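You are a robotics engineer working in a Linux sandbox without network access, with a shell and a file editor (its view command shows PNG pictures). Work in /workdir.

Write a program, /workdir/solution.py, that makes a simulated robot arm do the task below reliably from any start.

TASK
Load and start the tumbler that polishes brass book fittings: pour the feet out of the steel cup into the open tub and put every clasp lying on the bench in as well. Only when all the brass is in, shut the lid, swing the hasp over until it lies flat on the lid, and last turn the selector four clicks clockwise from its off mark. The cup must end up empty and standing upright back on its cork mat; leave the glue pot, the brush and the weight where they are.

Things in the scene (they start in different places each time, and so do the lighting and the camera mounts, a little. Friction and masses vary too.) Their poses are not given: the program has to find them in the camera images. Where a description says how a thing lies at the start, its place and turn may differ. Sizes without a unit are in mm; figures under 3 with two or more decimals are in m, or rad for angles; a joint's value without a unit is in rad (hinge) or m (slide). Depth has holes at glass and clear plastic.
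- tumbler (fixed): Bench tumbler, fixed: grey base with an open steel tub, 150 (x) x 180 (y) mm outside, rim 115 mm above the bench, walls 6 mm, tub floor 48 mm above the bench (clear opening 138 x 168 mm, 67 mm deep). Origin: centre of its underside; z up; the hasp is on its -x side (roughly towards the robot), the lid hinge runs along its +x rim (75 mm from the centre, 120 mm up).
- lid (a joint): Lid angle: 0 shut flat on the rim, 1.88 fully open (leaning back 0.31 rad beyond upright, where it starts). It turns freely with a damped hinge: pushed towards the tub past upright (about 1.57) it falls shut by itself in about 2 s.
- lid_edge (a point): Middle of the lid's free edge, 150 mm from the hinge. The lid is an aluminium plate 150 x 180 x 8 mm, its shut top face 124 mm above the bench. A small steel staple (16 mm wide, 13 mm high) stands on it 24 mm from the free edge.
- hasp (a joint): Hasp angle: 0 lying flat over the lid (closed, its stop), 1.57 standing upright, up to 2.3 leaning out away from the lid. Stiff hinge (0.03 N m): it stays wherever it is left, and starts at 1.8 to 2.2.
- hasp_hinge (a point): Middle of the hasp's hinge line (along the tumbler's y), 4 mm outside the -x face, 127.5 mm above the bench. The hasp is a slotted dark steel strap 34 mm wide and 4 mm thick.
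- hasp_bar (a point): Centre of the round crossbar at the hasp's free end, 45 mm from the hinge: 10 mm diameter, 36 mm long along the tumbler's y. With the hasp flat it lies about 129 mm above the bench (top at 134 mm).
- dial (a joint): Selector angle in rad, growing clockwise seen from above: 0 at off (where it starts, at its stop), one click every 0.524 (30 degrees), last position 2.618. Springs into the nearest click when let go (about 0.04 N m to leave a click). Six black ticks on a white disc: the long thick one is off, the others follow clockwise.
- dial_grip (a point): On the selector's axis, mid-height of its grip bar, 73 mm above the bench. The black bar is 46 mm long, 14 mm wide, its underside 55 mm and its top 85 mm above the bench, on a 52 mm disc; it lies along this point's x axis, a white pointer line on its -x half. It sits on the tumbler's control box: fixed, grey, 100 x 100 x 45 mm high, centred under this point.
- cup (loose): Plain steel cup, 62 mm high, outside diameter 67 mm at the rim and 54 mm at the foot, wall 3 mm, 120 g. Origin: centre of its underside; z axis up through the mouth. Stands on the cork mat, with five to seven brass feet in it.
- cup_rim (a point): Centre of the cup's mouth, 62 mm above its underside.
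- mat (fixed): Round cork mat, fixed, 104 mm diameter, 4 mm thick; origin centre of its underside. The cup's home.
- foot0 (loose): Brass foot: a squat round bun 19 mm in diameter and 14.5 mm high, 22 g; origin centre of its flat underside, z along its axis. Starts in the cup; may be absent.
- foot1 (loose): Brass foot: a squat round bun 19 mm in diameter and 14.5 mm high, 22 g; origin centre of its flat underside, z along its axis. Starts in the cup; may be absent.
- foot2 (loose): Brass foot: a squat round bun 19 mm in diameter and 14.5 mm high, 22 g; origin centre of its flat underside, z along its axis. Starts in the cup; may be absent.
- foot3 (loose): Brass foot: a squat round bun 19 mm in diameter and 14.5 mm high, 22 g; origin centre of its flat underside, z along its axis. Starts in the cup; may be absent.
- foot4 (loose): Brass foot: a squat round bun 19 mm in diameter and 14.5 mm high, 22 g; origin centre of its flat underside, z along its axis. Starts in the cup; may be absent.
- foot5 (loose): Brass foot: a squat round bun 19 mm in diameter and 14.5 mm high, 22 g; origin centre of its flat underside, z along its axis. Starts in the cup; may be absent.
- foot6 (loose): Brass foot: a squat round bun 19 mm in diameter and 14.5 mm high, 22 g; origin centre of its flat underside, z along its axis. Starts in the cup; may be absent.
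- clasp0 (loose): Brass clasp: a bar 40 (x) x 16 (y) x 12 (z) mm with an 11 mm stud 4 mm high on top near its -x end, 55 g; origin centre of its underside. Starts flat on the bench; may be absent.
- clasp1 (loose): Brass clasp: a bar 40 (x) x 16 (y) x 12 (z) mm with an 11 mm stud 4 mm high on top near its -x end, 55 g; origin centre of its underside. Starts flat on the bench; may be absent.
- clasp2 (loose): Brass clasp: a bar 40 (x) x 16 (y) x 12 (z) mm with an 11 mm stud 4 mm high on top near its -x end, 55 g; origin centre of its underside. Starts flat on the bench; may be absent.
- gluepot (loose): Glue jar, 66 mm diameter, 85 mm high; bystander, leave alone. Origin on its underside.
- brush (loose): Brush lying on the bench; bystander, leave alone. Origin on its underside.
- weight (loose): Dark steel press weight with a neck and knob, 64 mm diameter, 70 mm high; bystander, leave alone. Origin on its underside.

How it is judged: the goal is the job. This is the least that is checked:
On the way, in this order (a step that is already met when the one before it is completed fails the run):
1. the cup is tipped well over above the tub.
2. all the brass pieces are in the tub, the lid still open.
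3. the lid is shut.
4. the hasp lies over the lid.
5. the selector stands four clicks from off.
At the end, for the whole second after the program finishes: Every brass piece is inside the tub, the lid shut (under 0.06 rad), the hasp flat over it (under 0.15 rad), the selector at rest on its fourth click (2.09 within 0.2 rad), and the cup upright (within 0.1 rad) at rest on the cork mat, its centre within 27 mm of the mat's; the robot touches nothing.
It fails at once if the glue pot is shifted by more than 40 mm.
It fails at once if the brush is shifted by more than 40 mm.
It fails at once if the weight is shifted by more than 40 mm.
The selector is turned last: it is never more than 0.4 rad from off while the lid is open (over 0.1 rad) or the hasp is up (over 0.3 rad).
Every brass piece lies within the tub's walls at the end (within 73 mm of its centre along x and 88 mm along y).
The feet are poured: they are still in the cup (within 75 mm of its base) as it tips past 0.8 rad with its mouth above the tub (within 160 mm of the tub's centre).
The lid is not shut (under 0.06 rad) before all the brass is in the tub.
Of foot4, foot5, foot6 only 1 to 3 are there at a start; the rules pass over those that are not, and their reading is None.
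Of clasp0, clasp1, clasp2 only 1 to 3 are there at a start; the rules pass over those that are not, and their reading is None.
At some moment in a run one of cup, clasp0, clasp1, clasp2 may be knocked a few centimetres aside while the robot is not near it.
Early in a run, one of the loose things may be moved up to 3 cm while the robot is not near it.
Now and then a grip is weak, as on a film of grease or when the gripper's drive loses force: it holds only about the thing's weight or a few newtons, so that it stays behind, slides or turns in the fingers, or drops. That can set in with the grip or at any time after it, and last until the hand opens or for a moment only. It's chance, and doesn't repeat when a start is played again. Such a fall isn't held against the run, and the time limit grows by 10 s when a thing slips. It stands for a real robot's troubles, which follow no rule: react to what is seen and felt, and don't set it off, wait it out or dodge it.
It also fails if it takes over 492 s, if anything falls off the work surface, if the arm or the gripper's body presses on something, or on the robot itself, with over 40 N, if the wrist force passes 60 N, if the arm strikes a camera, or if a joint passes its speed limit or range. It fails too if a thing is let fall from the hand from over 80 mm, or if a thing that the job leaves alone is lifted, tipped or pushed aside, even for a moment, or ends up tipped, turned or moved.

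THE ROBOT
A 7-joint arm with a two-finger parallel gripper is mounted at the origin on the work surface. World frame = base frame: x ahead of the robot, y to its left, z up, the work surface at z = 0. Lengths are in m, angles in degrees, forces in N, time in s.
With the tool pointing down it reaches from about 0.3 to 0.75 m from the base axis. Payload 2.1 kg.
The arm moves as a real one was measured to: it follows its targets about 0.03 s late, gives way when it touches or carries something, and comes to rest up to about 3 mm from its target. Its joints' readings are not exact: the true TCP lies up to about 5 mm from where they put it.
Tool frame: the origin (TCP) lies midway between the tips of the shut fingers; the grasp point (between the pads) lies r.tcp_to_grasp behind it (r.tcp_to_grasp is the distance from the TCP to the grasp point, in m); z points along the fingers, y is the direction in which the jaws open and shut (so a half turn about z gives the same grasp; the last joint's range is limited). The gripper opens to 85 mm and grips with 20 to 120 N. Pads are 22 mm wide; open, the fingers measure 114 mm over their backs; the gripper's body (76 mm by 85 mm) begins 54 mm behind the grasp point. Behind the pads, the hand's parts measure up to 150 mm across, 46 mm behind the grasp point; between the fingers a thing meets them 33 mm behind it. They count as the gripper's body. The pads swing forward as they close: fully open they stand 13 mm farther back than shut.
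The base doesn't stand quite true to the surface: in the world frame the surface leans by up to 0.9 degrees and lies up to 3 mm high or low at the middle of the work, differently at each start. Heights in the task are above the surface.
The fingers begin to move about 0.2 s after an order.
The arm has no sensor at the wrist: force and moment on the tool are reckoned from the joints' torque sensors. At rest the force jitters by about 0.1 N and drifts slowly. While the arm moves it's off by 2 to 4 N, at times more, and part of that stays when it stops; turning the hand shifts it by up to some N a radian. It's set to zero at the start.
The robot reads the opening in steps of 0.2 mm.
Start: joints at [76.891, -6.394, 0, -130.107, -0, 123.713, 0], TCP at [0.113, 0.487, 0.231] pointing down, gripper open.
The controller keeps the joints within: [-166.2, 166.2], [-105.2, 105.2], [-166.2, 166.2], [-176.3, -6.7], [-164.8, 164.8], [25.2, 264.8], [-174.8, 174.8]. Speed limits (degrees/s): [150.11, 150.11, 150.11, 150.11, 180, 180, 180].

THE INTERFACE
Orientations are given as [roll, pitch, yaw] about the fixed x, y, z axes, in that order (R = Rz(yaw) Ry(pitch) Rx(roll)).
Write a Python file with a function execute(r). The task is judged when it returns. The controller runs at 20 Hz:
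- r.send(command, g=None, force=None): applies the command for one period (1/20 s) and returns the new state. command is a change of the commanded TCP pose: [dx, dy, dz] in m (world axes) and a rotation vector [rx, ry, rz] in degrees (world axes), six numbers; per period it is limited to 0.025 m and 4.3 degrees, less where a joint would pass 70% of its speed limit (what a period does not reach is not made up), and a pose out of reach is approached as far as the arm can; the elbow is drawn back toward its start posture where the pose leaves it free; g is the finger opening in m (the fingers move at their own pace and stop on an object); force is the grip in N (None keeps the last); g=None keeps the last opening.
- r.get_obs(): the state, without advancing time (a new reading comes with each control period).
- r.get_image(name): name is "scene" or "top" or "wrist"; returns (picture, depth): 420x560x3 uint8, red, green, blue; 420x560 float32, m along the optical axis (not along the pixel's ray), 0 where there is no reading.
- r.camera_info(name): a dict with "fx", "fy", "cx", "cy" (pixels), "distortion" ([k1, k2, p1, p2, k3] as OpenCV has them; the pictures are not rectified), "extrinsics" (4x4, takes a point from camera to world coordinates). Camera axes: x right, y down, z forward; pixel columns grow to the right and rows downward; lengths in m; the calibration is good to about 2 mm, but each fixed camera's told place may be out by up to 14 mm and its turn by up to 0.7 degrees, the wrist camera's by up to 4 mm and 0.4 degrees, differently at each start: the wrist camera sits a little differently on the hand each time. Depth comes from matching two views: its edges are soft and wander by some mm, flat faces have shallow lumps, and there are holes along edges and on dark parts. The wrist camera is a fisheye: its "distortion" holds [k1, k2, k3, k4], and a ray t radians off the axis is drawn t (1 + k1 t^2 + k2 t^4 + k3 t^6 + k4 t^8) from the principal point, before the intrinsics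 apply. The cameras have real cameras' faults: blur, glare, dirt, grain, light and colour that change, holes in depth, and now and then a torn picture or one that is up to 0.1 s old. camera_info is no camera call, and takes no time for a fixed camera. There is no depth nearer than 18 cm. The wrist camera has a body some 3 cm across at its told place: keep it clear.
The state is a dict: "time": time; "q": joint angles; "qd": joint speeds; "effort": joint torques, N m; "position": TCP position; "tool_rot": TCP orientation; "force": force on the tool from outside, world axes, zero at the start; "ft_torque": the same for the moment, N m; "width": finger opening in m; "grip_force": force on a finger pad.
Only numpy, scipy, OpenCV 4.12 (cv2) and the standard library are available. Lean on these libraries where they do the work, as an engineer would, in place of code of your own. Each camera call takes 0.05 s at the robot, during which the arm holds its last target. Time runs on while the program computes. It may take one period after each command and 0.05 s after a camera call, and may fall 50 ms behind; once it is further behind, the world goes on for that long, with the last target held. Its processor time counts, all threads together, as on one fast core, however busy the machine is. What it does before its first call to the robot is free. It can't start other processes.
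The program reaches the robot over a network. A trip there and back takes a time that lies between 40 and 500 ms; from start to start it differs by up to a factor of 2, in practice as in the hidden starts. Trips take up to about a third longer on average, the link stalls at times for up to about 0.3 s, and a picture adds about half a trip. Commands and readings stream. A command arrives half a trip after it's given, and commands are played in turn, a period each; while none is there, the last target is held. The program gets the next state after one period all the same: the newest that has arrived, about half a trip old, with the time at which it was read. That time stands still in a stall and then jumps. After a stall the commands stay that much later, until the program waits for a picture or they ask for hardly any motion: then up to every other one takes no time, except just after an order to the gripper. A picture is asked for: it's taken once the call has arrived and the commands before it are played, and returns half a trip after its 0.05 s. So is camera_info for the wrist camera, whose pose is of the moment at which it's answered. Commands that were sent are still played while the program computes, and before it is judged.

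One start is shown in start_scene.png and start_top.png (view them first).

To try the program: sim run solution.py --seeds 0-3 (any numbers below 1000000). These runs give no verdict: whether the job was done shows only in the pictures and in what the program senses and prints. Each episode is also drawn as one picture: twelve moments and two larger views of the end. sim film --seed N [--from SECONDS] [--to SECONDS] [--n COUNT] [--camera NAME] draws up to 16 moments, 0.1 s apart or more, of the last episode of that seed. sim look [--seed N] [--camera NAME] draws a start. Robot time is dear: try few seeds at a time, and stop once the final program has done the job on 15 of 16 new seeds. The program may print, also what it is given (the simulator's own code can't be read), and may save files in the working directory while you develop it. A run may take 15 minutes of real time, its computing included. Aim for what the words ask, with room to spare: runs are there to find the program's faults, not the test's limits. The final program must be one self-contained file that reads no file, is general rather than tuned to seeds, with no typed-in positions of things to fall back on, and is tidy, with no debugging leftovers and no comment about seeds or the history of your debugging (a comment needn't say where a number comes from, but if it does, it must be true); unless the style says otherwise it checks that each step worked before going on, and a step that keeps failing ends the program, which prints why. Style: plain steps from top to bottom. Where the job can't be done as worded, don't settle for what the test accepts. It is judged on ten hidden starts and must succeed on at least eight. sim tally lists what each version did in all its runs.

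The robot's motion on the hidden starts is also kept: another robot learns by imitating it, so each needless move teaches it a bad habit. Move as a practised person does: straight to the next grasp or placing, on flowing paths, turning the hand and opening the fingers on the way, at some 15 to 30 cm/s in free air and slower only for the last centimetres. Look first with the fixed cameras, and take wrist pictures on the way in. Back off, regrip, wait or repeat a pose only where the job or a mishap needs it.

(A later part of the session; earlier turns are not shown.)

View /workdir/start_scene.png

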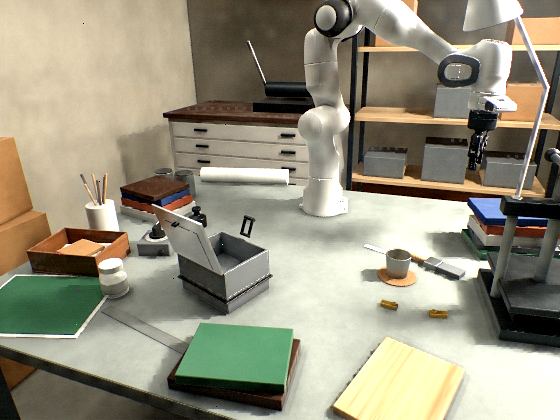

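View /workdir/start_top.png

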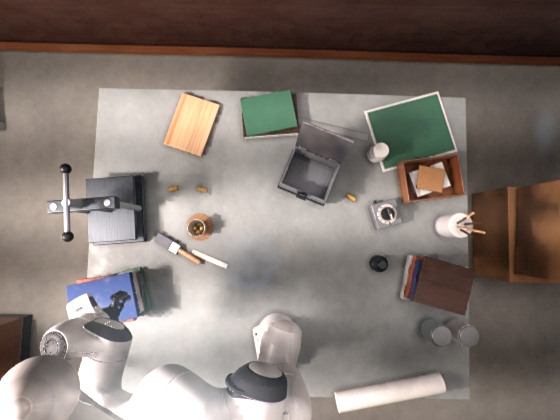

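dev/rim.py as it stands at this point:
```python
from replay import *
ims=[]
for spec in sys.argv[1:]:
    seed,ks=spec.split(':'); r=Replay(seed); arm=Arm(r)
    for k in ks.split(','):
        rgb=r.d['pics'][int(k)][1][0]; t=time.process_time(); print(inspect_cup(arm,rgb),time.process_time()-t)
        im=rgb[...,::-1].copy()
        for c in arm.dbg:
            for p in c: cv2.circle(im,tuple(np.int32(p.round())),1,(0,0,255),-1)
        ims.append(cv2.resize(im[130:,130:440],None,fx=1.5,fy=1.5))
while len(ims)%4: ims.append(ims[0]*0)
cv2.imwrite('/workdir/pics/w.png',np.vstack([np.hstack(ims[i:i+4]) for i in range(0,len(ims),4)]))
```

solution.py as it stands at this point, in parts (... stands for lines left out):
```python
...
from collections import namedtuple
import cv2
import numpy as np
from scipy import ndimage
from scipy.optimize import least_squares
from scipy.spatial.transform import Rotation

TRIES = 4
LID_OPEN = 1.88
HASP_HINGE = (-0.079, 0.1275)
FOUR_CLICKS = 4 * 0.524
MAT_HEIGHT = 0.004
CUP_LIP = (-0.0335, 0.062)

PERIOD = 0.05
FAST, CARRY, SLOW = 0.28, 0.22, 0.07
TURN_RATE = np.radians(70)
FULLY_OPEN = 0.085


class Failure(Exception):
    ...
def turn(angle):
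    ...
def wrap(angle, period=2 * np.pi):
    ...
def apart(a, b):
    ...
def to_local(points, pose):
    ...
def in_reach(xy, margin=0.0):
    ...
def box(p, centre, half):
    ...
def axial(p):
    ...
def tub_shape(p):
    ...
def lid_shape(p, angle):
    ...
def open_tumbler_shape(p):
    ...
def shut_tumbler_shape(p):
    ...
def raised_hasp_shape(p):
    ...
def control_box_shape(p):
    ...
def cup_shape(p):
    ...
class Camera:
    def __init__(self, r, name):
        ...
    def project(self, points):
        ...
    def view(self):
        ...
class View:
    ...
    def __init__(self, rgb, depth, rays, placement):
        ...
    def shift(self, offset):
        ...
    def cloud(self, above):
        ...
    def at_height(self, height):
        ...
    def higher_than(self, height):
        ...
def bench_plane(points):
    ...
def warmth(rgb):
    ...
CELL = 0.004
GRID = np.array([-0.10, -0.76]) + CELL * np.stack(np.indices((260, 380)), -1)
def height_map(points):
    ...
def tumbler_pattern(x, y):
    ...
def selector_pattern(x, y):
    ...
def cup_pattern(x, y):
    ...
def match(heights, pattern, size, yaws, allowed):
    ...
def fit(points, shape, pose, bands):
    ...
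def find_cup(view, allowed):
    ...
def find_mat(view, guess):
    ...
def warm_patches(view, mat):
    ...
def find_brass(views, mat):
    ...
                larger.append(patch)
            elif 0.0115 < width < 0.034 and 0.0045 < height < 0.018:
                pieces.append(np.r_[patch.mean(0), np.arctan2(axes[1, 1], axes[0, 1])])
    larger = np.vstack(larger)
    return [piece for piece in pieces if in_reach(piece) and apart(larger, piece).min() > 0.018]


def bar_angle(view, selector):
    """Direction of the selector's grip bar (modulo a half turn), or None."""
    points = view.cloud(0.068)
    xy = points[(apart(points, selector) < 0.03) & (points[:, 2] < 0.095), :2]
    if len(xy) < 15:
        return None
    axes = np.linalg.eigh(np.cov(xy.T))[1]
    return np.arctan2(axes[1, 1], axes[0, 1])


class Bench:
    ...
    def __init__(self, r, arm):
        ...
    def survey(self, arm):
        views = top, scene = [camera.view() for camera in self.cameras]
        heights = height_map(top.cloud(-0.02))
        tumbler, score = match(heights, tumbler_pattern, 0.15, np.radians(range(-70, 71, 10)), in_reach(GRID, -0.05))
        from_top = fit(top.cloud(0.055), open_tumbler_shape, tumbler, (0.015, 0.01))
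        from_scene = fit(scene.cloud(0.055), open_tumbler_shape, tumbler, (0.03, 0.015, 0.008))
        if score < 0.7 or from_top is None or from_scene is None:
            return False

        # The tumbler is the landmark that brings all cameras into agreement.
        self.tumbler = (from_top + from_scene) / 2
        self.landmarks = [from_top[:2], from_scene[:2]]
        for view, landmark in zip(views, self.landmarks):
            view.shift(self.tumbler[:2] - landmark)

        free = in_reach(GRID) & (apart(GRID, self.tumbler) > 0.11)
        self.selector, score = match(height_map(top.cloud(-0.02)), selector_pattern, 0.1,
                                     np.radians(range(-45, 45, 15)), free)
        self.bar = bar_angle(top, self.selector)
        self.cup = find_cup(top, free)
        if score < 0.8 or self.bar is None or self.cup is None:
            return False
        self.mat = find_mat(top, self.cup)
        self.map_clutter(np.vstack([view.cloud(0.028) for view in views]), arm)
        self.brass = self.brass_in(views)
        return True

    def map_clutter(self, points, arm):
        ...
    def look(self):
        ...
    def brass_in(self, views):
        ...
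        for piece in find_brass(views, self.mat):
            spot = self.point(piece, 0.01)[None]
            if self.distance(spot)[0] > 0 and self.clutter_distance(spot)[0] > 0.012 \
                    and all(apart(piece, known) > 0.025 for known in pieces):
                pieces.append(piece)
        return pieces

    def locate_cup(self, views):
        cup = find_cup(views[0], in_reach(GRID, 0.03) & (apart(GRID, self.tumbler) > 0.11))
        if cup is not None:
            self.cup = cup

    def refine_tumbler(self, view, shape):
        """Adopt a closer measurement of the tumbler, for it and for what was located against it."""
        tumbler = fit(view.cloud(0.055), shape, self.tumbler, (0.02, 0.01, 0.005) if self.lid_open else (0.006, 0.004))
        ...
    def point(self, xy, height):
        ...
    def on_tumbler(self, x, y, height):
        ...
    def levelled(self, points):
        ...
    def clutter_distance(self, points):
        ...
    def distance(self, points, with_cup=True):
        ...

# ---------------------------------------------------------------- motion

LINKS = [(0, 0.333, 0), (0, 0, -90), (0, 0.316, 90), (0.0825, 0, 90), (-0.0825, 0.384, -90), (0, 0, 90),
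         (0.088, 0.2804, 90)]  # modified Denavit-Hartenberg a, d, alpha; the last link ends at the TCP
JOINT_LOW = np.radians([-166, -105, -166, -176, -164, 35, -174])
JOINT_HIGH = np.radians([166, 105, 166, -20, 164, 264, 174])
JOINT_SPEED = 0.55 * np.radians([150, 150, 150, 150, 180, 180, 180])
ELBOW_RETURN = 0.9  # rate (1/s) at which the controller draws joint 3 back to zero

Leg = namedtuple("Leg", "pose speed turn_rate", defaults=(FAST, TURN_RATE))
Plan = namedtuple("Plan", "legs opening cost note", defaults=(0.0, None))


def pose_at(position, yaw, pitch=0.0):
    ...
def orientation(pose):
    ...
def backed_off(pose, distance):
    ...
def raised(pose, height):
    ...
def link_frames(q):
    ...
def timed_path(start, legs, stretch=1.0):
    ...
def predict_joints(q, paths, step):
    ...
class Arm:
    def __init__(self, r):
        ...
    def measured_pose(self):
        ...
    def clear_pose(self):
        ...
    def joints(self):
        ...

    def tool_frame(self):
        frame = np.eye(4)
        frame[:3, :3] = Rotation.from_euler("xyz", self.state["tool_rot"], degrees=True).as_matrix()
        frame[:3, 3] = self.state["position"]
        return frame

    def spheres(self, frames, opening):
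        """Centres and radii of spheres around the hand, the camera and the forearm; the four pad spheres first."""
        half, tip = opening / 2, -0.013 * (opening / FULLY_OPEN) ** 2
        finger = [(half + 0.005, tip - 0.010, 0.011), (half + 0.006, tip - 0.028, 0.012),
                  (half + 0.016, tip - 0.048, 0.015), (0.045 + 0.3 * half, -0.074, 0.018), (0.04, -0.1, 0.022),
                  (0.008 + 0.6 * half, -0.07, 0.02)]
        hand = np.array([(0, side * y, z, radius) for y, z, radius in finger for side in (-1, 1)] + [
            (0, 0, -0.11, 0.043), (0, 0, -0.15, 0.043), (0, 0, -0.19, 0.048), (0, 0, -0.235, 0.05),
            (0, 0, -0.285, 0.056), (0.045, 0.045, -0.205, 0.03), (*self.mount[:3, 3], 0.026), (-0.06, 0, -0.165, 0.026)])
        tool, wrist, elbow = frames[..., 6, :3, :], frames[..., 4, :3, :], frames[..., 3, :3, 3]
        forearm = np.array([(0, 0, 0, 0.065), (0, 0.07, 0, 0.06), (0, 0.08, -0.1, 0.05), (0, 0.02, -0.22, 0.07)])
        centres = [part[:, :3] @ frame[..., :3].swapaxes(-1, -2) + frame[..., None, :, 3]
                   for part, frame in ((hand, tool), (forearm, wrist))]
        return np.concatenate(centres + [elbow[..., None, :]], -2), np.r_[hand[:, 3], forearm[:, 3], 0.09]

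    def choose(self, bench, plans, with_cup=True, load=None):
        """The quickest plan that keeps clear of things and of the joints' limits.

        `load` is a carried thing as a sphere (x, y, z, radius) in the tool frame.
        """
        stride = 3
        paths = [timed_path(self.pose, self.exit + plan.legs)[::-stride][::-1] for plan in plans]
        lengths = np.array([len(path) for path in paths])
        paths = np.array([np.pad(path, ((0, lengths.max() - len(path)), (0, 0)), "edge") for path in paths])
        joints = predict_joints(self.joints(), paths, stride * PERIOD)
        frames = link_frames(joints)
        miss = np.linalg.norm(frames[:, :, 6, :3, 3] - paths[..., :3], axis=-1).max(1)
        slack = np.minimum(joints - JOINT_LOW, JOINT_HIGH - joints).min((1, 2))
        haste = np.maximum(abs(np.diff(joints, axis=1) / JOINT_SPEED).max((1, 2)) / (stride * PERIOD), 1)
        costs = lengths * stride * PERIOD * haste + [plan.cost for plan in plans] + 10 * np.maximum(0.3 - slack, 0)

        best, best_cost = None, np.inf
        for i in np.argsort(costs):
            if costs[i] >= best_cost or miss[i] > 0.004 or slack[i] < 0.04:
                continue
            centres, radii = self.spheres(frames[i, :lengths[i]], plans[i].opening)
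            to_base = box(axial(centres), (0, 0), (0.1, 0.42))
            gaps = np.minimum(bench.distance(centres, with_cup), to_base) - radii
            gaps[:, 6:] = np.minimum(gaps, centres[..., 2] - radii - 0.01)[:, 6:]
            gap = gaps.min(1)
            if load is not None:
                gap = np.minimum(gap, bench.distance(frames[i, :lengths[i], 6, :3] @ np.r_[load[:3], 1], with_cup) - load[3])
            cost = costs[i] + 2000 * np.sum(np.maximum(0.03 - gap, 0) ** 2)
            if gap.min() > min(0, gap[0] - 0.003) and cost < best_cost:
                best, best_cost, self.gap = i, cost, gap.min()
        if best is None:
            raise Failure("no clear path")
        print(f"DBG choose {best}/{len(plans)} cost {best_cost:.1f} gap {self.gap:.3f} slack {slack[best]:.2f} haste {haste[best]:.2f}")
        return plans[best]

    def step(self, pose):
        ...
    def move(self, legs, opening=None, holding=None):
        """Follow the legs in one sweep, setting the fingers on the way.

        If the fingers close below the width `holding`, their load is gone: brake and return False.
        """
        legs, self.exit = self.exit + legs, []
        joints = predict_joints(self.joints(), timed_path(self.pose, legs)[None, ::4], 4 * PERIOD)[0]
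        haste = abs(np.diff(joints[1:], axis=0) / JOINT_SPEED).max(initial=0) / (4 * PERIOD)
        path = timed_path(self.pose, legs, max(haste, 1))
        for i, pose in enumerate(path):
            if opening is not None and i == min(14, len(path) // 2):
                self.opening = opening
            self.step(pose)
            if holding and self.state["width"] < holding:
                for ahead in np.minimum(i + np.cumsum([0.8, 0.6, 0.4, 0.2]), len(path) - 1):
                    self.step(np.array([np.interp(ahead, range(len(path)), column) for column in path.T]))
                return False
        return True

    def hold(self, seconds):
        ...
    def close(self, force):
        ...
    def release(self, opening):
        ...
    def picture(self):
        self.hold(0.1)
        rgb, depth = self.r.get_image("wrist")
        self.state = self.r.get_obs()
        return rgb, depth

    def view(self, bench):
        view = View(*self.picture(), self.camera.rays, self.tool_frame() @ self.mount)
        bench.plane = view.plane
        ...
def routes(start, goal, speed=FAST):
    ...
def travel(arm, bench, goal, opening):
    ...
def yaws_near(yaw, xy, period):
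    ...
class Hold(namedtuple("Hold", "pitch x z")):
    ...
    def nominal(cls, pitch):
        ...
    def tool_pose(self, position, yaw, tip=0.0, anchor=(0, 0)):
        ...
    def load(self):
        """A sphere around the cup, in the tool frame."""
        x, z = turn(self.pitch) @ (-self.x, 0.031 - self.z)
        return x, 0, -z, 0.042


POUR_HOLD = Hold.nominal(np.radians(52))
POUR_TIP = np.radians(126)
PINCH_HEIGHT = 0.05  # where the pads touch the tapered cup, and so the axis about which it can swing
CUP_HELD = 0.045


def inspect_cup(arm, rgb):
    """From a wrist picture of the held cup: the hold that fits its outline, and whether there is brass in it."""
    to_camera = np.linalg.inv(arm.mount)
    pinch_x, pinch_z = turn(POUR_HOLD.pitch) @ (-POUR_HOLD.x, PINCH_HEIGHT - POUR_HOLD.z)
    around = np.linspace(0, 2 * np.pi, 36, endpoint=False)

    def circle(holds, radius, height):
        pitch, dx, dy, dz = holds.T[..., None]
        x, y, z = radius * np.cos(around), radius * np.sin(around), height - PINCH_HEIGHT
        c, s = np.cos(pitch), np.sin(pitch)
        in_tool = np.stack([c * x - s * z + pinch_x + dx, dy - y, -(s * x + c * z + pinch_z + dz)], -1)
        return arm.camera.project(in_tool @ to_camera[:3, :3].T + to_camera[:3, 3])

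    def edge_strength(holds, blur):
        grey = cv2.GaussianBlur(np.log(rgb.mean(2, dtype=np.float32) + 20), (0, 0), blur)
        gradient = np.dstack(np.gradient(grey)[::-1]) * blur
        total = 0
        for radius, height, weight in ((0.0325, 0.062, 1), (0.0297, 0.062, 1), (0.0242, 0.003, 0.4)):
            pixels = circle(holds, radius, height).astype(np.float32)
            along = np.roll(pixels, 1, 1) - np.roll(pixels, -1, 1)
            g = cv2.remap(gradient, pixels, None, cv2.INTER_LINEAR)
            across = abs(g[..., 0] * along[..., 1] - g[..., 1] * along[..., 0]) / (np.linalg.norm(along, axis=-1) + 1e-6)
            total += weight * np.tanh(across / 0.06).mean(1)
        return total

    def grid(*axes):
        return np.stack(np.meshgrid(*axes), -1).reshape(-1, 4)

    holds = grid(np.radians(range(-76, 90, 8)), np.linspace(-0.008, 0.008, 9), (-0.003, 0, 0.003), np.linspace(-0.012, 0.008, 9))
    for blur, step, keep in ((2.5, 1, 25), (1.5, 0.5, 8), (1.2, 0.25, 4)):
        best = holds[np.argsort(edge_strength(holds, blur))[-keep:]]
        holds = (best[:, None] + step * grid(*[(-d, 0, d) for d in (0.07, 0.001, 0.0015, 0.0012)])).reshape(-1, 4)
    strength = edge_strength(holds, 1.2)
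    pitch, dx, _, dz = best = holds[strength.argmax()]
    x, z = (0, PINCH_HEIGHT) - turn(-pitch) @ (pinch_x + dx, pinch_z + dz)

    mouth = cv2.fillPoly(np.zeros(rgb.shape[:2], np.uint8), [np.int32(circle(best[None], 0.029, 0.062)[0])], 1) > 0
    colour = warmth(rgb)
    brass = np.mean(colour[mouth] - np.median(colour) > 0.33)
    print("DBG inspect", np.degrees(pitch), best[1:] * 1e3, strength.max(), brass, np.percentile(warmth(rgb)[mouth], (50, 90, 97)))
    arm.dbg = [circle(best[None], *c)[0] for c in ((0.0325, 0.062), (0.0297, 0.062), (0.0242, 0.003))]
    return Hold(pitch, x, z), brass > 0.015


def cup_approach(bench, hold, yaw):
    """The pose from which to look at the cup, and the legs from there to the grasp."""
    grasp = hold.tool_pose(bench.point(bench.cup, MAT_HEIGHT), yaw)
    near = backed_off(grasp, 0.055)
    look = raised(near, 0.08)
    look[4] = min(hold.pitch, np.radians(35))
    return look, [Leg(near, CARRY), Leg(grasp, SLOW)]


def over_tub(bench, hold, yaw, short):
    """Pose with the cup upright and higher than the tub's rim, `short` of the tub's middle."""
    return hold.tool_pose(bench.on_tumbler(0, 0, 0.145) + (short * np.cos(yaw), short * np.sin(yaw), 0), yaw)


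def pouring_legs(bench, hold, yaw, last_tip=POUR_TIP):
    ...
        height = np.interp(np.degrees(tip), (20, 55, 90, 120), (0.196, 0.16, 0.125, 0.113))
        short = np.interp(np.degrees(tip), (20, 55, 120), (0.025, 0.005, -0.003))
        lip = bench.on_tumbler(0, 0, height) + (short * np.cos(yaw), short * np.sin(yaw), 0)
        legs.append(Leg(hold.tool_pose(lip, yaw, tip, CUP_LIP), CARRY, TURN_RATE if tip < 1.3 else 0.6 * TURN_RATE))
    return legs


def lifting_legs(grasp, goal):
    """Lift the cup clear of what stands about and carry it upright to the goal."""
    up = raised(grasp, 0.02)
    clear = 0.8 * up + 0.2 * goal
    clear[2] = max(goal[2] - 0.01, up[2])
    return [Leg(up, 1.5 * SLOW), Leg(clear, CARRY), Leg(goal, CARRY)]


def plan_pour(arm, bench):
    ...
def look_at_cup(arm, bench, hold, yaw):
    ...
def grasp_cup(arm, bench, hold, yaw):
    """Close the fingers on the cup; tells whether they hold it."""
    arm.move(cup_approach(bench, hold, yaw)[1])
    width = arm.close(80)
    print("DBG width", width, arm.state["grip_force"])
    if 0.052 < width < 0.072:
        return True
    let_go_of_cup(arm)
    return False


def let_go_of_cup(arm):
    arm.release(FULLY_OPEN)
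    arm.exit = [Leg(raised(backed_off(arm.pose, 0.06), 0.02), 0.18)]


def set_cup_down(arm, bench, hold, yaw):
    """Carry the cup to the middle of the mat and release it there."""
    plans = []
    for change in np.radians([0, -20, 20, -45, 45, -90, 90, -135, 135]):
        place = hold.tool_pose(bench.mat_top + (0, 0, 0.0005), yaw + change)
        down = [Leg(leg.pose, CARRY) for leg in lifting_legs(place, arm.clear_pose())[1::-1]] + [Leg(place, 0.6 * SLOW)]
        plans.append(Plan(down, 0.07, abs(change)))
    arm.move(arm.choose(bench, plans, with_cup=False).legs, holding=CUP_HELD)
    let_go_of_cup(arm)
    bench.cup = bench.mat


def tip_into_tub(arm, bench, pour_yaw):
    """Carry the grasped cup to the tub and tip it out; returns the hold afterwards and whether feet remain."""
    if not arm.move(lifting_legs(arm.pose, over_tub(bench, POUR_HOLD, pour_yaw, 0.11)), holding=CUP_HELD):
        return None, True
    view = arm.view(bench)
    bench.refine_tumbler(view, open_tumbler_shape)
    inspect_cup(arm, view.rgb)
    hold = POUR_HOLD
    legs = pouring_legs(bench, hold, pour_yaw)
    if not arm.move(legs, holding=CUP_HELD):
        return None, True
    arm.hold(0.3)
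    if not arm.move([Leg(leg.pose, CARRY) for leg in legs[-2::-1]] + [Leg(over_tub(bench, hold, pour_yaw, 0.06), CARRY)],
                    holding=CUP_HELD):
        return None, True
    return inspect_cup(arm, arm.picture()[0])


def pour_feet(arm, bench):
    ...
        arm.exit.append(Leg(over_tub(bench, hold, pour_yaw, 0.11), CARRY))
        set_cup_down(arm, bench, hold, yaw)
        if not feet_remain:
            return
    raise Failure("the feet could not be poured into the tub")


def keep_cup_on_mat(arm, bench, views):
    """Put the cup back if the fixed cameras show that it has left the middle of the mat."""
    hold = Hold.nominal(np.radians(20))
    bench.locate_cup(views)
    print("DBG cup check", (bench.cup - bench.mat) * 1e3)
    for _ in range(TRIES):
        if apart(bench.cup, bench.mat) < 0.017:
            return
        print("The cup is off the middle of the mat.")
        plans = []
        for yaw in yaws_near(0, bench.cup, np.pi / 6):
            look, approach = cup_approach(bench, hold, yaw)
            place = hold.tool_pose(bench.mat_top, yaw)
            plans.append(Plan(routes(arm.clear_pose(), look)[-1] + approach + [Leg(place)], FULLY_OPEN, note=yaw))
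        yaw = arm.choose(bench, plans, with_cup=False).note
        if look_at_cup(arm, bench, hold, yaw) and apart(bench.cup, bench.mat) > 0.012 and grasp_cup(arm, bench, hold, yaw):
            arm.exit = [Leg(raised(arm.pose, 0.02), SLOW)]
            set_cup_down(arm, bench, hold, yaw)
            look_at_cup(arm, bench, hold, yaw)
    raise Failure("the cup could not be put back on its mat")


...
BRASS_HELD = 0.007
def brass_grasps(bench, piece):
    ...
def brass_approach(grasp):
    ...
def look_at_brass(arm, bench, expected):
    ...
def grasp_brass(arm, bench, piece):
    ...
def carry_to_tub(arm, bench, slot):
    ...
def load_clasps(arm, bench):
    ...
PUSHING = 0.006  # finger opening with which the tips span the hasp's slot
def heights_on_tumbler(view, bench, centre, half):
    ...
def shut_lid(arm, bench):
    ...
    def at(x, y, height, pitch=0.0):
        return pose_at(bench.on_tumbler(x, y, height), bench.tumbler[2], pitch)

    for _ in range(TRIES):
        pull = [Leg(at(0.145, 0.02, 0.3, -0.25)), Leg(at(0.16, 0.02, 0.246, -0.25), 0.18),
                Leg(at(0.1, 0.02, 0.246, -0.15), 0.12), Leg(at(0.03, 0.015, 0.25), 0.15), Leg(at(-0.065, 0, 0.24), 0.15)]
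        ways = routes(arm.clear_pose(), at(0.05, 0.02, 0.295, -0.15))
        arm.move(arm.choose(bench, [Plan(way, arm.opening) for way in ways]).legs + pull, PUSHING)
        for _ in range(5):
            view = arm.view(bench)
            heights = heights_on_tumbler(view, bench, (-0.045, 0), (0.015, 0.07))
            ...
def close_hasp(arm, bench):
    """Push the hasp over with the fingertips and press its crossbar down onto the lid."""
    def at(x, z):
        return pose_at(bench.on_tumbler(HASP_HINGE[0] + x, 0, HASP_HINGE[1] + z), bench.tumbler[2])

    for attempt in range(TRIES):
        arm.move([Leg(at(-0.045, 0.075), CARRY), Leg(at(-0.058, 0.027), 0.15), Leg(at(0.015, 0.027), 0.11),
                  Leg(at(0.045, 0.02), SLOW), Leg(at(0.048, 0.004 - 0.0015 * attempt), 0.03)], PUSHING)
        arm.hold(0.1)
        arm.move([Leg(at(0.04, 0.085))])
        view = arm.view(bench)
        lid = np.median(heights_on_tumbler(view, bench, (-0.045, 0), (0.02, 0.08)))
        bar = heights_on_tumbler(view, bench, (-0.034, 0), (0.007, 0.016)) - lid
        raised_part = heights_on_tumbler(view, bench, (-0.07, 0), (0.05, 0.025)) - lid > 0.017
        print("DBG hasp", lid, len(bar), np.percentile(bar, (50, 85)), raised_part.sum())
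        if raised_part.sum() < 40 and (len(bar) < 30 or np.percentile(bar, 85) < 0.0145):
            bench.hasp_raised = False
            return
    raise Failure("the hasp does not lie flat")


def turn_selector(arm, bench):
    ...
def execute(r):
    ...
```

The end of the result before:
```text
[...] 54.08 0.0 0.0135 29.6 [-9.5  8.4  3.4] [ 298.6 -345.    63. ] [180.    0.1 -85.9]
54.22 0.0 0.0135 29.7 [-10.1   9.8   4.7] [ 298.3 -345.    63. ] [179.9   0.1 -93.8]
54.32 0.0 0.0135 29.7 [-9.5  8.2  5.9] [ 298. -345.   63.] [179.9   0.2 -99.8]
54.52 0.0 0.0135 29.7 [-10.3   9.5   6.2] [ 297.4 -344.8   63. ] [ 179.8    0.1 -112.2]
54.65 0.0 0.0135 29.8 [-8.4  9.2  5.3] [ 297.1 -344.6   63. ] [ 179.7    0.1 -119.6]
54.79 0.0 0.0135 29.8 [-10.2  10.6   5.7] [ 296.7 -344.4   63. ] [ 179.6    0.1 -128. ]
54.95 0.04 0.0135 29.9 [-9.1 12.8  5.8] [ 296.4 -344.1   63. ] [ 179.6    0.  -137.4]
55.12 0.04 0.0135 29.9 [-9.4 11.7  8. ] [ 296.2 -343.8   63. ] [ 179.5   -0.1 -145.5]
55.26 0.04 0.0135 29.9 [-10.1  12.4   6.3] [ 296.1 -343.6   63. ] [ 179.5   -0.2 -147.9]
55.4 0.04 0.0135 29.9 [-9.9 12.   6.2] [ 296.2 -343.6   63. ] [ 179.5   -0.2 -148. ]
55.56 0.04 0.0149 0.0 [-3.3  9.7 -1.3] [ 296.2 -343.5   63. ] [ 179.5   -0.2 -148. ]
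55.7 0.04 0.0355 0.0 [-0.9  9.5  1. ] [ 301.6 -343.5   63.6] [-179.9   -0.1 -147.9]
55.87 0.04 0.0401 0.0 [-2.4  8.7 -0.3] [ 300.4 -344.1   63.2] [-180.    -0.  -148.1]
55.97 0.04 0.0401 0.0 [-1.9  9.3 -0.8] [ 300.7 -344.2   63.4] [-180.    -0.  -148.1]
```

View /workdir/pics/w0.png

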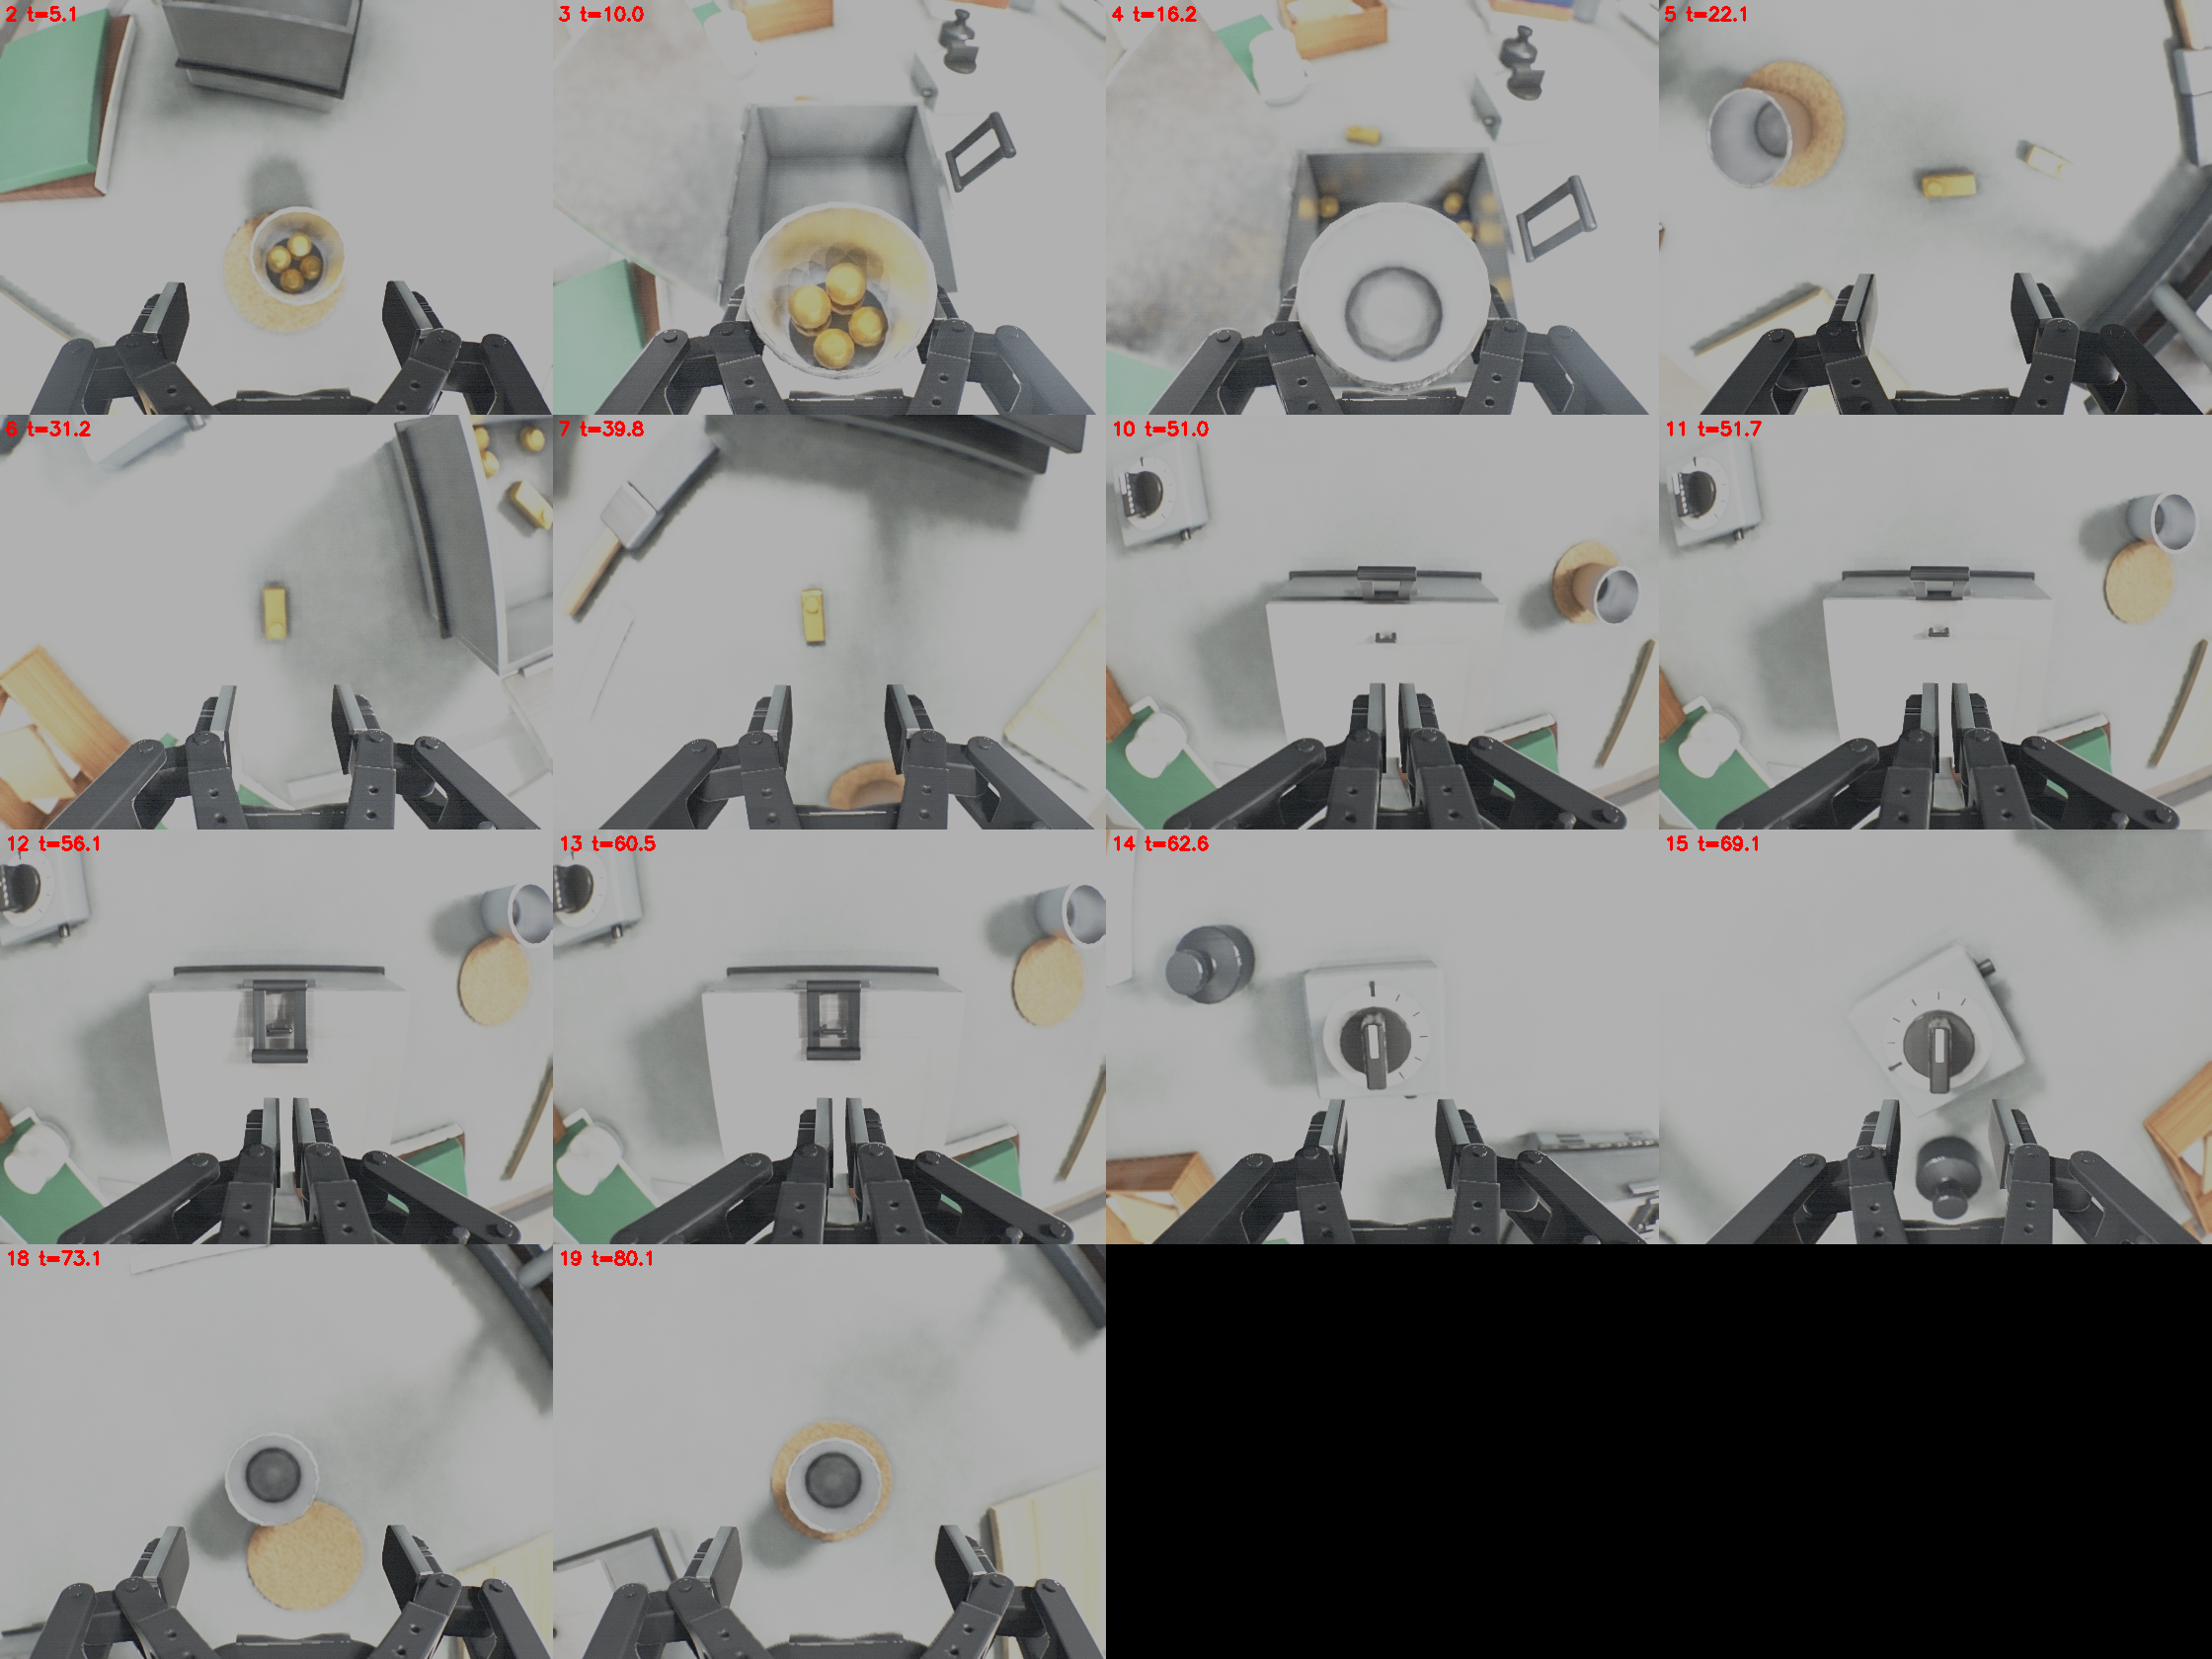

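```bash
cd /workdir; python3 - <<'E'
import pickle,numpy as np
for s in (1,2,3):
  d=pickle.load(open(f'/workdir/data/run{s}.pkl','rb')); print(s,[(round(o['tool_rot'][1]),round(o['grip_force'])) for c,g,f,o in d['log'][::6] if 11<o['time']<18])
s=open('solution.py').read()
def rep(a,b):
    global s
    assert s.count(a)==1,(s.count(a),a); s=s.replace(a,b)
def between(a,b,new):
    global s
    i=s.index(a); j=s.index(b,i) if b else len(s); s=s[:i]+new+s[j:]
rep("JOINT_SPEED = 0.55","JOINT_SPEED = 0.52")
rep("CUP_LIP = (-0.0335, 0.062)\n","")
rep('''    def spheres(self''','''    def exit_periods(self):
        return len(timed_path(self.pose, self.exit)) - 5 if self.exit else 0

    def spheres(self''')
rep('''            centres, radii = self.spheres(frames[i, :lengths[i]], plans[i].opening)
''','''            checked = frames[i, min(self.exit_periods() // stride, lengths[i] - 1):lengths[i]]
            centres, radii = self.spheres(checked, plans[i].opening)
''')
rep("frames[i, :lengths[i], 6, :3] @","checked[:, 6, :3] @")
rep('''        legs, self.exit = self.exit + legs, []
''','''        clear, legs, self.exit = self.exit_periods(), self.exit + legs, []
''')
rep("i == min(14, len(path) // 2)","i == clear")
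rep('''        self.state = self.r.get_obs()
        return rgb, depth''','''        self.state = self.r.get_obs()
        miss = wrap(self.measured_pose() - self.pose)
        if np.linalg.norm(miss[:3]) > 0.005 or np.linalg.norm(miss[3:]) > 0.03:
            print("DBG resync", miss)
            self.pose = self.pose + miss  # the controller has cut a command short
        return rgb, depth''')
rep('''        self.mat = find_mat(top, self.cup)
''','''        self.mat = find_mat(top, self.cup)
        self.mat_from_tumbler = self.mat - self.tumbler[:2]
''')
rep('''    def locate_cup(self, views):
''','''    def locate_cup(self, views):
        """Update the cup's place, measured from the mat as the top camera sees them both."""
''')
rep('''        if cup is not None:
            self.cup = cup
''','''        if cup is not None:
            self.cup = self.mat + cup - (self.tumbler[:2] + self.mat_from_tumbler)
''')
between('def inspect_cup','def cup_approach','''def inspect_cup(arm, rgb, grasp_width):
    """From a wrist picture of the held cup: the hold that fits its outline, and whether there is brass in it."""
    to_camera = np.linalg.inv(arm.mount)
    pinch_x, pinch_z = turn(POUR_HOLD.pitch) @ (-POUR_HOLD.x, PINCH_HEIGHT - POUR_HOLD.z)
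    pinch_height = PINCH_HEIGHT + np.clip((arm.state["width"] - grasp_width) / CUP_TAPER, -0.02, 0.012)
    around = np.linspace(0, 2 * np.pi, 36, endpoint=False)

    def circle(guesses, radius, height):
        """Pixels of a circle on the cup for each guess: a pitch, and a shift that absorbs the camera's error."""
        pitch, dx, dy, dz = guesses.T[..., None]
        x, y, z = radius * np.cos(around), radius * np.sin(around), height - pinch_height
        c, s = np.cos(pitch), np.sin(pitch)
        in_tool = np.stack([c * x - s * z + pinch_x + dx, dy - y, -(s * x + c * z + pinch_z + dz)], -1)
        return arm.camera.project(in_tool @ to_camera[:3, :3].T + to_camera[:3, 3]).astype(np.float32)

    def edge_strength(guesses, blur):
        grey = cv2.GaussianBlur(np.log(rgb.mean(2, dtype=np.float32) + 20), (0, 0), blur)
        gradient = np.dstack(np.gradient(grey)[::-1]) * blur
        total = -np.sum((guesses[:, 1:] / 0.012) ** 2, axis=1)
        for radius, height, weight in ((0.0325, 0.062, 1), (0.0297, 0.062, 1), (0.0242, 0.003, 0.6)):
            pixels = circle(guesses, radius, height)
            along = np.roll(pixels, 1, 1) - np.roll(pixels, -1, 1)
            g = cv2.remap(gradient, pixels, None, cv2.INTER_LINEAR)
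            across = abs(g[..., 0] * along[..., 1] - g[..., 1] * along[..., 0]) / (np.linalg.norm(along, axis=-1) + 1e-6)
            total += weight * np.tanh(across / 0.06).mean(1)
        return total

    def grid(*axes):
        return np.stack(np.meshgrid(*axes), -1).reshape(-1, 4)

    shifts = np.linspace(-0.006, 0.006, 7)
    guesses = grid(np.radians(range(-76, 90, 8)), shifts, shifts[1:-1], shifts[::2])
    for blur, step, keep in ((2.5, 1, 25), (1.5, 0.5, 8), (1.2, 0.25, 4)):
        best = guesses[np.argsort(edge_strength(guesses, blur))[-keep:]]
        guesses = (best[:, None] + step * grid(*[(-d, 0, d) for d in (0.07, 0.001, 0.001, 0.002)])).reshape(-1, 4)
    best = guesses[edge_strength(guesses, 1.2).argmax()]
    hold = Hold(best[0], *((0, pinch_height) - turn(-best[0]) @ (pinch_x, pinch_z)))

    mouth = cv2.fillPoly(np.zeros(rgb.shape[:2], np.uint8), [np.int32(circle(best[None], 0.029, 0.062)[0])], 1) > 0
    colour = warmth(rgb)
    brass = np.mean(colour[mouth] - np.median(colour) > 0.25)
    print("DBG inspect", np.degrees(best[0]), best[1:] * 1e3, pinch_height, brass, np.percentile(colour[mouth] - np.median(colour), (50, 90, 97)))
    arm.dbg = [circle(best[None], *c)[0] for c in ((0.0325, 0.062), (0.0297, 0.062), (0.0242, 0.003))]
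    return hold, brass > 0.015


''')
rep("CUP_HELD = 0.045\n","CUP_TAPER = 0.013 / 0.062  # growth of its diameter with height\nCUP_HELD = 0.045\n")
between('def over_tub','def lifting_legs','''def over_tub(bench, hold, yaw, short, tip=0.0):
    """Pose with the cup clear above the tub's rim and `short` of its middle; it sinks as it tips."""
    centre = bench.on_tumbler(0, 0, np.interp(np.degrees(tip), (0, 55, 126), (0.19, 0.183, 0.15)))
    return hold.tool_pose(centre + (short * np.cos(yaw), short * np.sin(yaw), 0), yaw, tip, (0, 0.045))


def pouring_legs(bench, hold, yaw):
    """Tip the cup while bringing its lip over the middle of the tub."""
    return [Leg(over_tub(bench, hold, yaw, short, np.radians(tip)), CARRY, rate * TURN_RATE)
            for short, tip, rate in ((0.06, 25, 1), (0.028, 55, 1), (0.012, 85, 0.9), (-0.004, 128, 0.6))]


''')
rep("POUR_TIP = np.radians(126)\n","")
rep("arm.close(80)","arm.close(110)")
rep("raised(backed_off(arm.pose, 0.06), 0.02), 0.18)]","raised(backed_off(arm.pose, 0.06), 0.035), 0.18)]")
rep("bench.mat_top + (0, 0, 0.0005)","bench.mat_top + (0, 0, 0.001)")
between('def tip_into_tub','def keep_cup_on_mat','''def tip_into_tub(arm, bench, yaw):
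    """Carry the grasped cup to the tub and tip it out; returns the hold afterwards and whether feet remain."""
    width = arm.state["width"]
    if not arm.move(lifting_legs(arm.pose, over_tub(bench, POUR_HOLD, yaw, 0.11)), holding=CUP_HELD):
        return None, True
    view = arm.view(bench)
    bench.refine_tumbler(view, open_tumbler_shape)
    inspect_cup(arm, view.rgb, width)
    legs = pouring_legs(bench, POUR_HOLD, yaw)
    if not arm.move(legs, holding=CUP_HELD):
        return None, True
    arm.hold(0.25)
    back = [Leg(legs[2].pose), Leg(legs[1].pose), Leg(over_tub(bench, POUR_HOLD, yaw, 0.045))]
    if not arm.move(back, holding=CUP_HELD):
        return None, True
    return inspect_cup(arm, arm.picture()[0], width)


def pour_feet(arm, bench):
    for _ in range(TRIES + 2):
        yaw, pour_yaw = plan_pour(arm, bench)
        if not look_at_cup(arm, bench, POUR_HOLD, yaw) or not grasp_cup(arm, bench, POUR_HOLD, yaw):
            continue
        hold, feet_remain = tip_into_tub(arm, bench, pour_yaw)
        if hold is None:
            print("The cup slipped out of the fingers.")
            let_go_of_cup(arm)
            continue
        arm.exit = [Leg(over_tub(bench, hold, pour_yaw, 0.11), CARRY)]
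        set_cup_down(arm, bench, hold, yaw)
        if not feet_remain:
            return
    raise Failure("the feet could not be poured into the tub")


''')
between("        arm.move([Leg(at(-0.045, 0.075)","        arm.hold(0.1)",'''        # The tips rise with the crossbar and stay on it: lower down they would hook into the slot.
        arm.move([Leg(at(-0.045, 0.075), CARRY), Leg(at(-0.058, 0.027), 0.15), Leg(at(-0.038, 0.028), 0.11),
                  Leg(at(-0.015, 0.039), 0.11), Leg(at(0.015, 0.039), 0.11), Leg(at(0.034, 0.035), 0.09),
                  Leg(at(0.046, 0.018), SLOW), Leg(at(0.048, 0.004 - 0.0015 * attempt), 0.035)], PUSHING)
''')
rep('''        for _ in range(5):
            view''','''        for _ in range(5):
            arm.hold(0.3)
            view''')
rep("def bar_angle","def bar_angle")
open('solution.py','w').write(s)
E
cd dev;  export OMP_NUM_THREADS=1 OPENBLAS_NUM_THREADS=1; sed -i "s/t=time.process_time(); print(inspect_cup(arm,rgb)/arm.state=r.d['pics'][int(k)][2]; t=time.process_time(); print(inspect_cup(arm,rgb,r.d['pics'][3][2]['width'])/" rim.py; python3 rim.py 3:3,5 0:3,4 1:3,4 2:3,4
```

View /workdir/pics/w.png

```text
1 [(52, 86), (52, 86), (41, 86), (23, 86), (4, 86), (-16, 86), (-27, 86), (-39, 86), (-51, 86), (-63, 85), (-72, 85), (-74, 85), (-74, 85), (-65, 85), (-49, 85), (-33, 85), (-19, 85), (0, 85), (16, 85), (32, 85)]
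2 [(52, 86), (52, 86), (52, 86), (44, 86), (18, 86), (-4, 86), (-16, 86), (-29, 86), (-42, 86), (-55, 109), (-67, 99), (-73, 95), (-74, 95), (-72, 95), (-57, 95), (-39, 95), (-22, 95), (-4, 95), (14, 95), (24, 95)]
3 [(52, 86), (49, 86), (28, 86), (5, 86), (-12, 86), (-25, 86), (-38, 86), (-49, 86), (-62, 87), (-73, 85), (-74, 85), (-74, 85), (-74, 85), (-55, 85), (-34, 85), (-13, 86), (3, 86), (27, 86), (47, 86), (52, 86), (52, 86)]
DBG inspect 50.99732385852106 [-1.75  0.75 -2.5 ] 0.05 0.5070891659539992 [0.252 0.537 0.607]
(Hold(pitch=np.float64(0.8900712110370513), x=np.float64(-0.018423309211153226), z=np.float64(0.02189743004076944)), np.True_) 0.08994202399999995
DBG inspect 53.00267614147894 [-1.75  1.   -3.5 ] 0.04785384615384613 0.0 [-0.001  0.011  0.015]
(Hold(pitch=np.float64(0.9250712110370514), x=np.float64(-0.019395415230742497), z=np.float64(0.020413171442201495)), np.False_) 0.08744747200000003
DBG inspect 52.0 [-1.5   0.25 -2.  ] 0.05 0.41683935489683754 [0.213 0.426 0.526]
(Hold(pitch=np.float64(0.9075712110370514), x=np.float64(-0.018912258086561332), z=np.float64(0.022224124592184195)), np.True_) 0.08134536599999997
DBG inspect 42.016056848873646 [-1.75 -1.    2.  ] 0.0489269230769231 0.0 [-0.003  0.     0.002]
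(Hold(pitch=np.float64(0.7333185307179587), x=np.float64(-0.013810293836942718), z=np.float64(0.01829281553744166)), np.False_) 0.08565425000000004
DBG inspect 52.98126700964741 [-2.25  3.75 -2.  ] 0.05 0.25420898217106747 [0.116 0.472 0.512]
(Hold(pitch=np.float64(0.9246975511965976), x=np.float64(-0.019385160398836223), z=np.float64(0.022552079916419842)), np.True_) 0.08841892100000015
DBG inspect 57.0133807073947 [-3.25  4.   -1.5 ] 0.04892692307692306 0.0 [-0.034 -0.021 -0.015]
(Hold(pitch=np.float64(0.9950712110370513), x=np.float64(-0.02126719478595033), z=np.float64(0.022910021137228963)), np.False_) 0.08657938700000001
DBG inspect 52.0 [-2.25  0.25 -1.5 ] 0.05 0.349298909414645 [0.207 0.382 0.421]
(Hold(pitch=np.float64(0.9075712110370514), x=np.float64(-0.018912258086561332), z=np.float64(0.022224124592184195)), np.True_) 0.08175687300000001
DBG inspect 41.99464771704211 [-1.75  0.25 -0.5 ] 0.0489269230769231 0.0 [-0.004  0.004  0.007]
(Hold(pitch=np.float64(0.7329448708775049), x=np.float64(-0.013798846137365263), z=np.float64(0.018287657323962713)), np.False_) 0.08701571199999991
```

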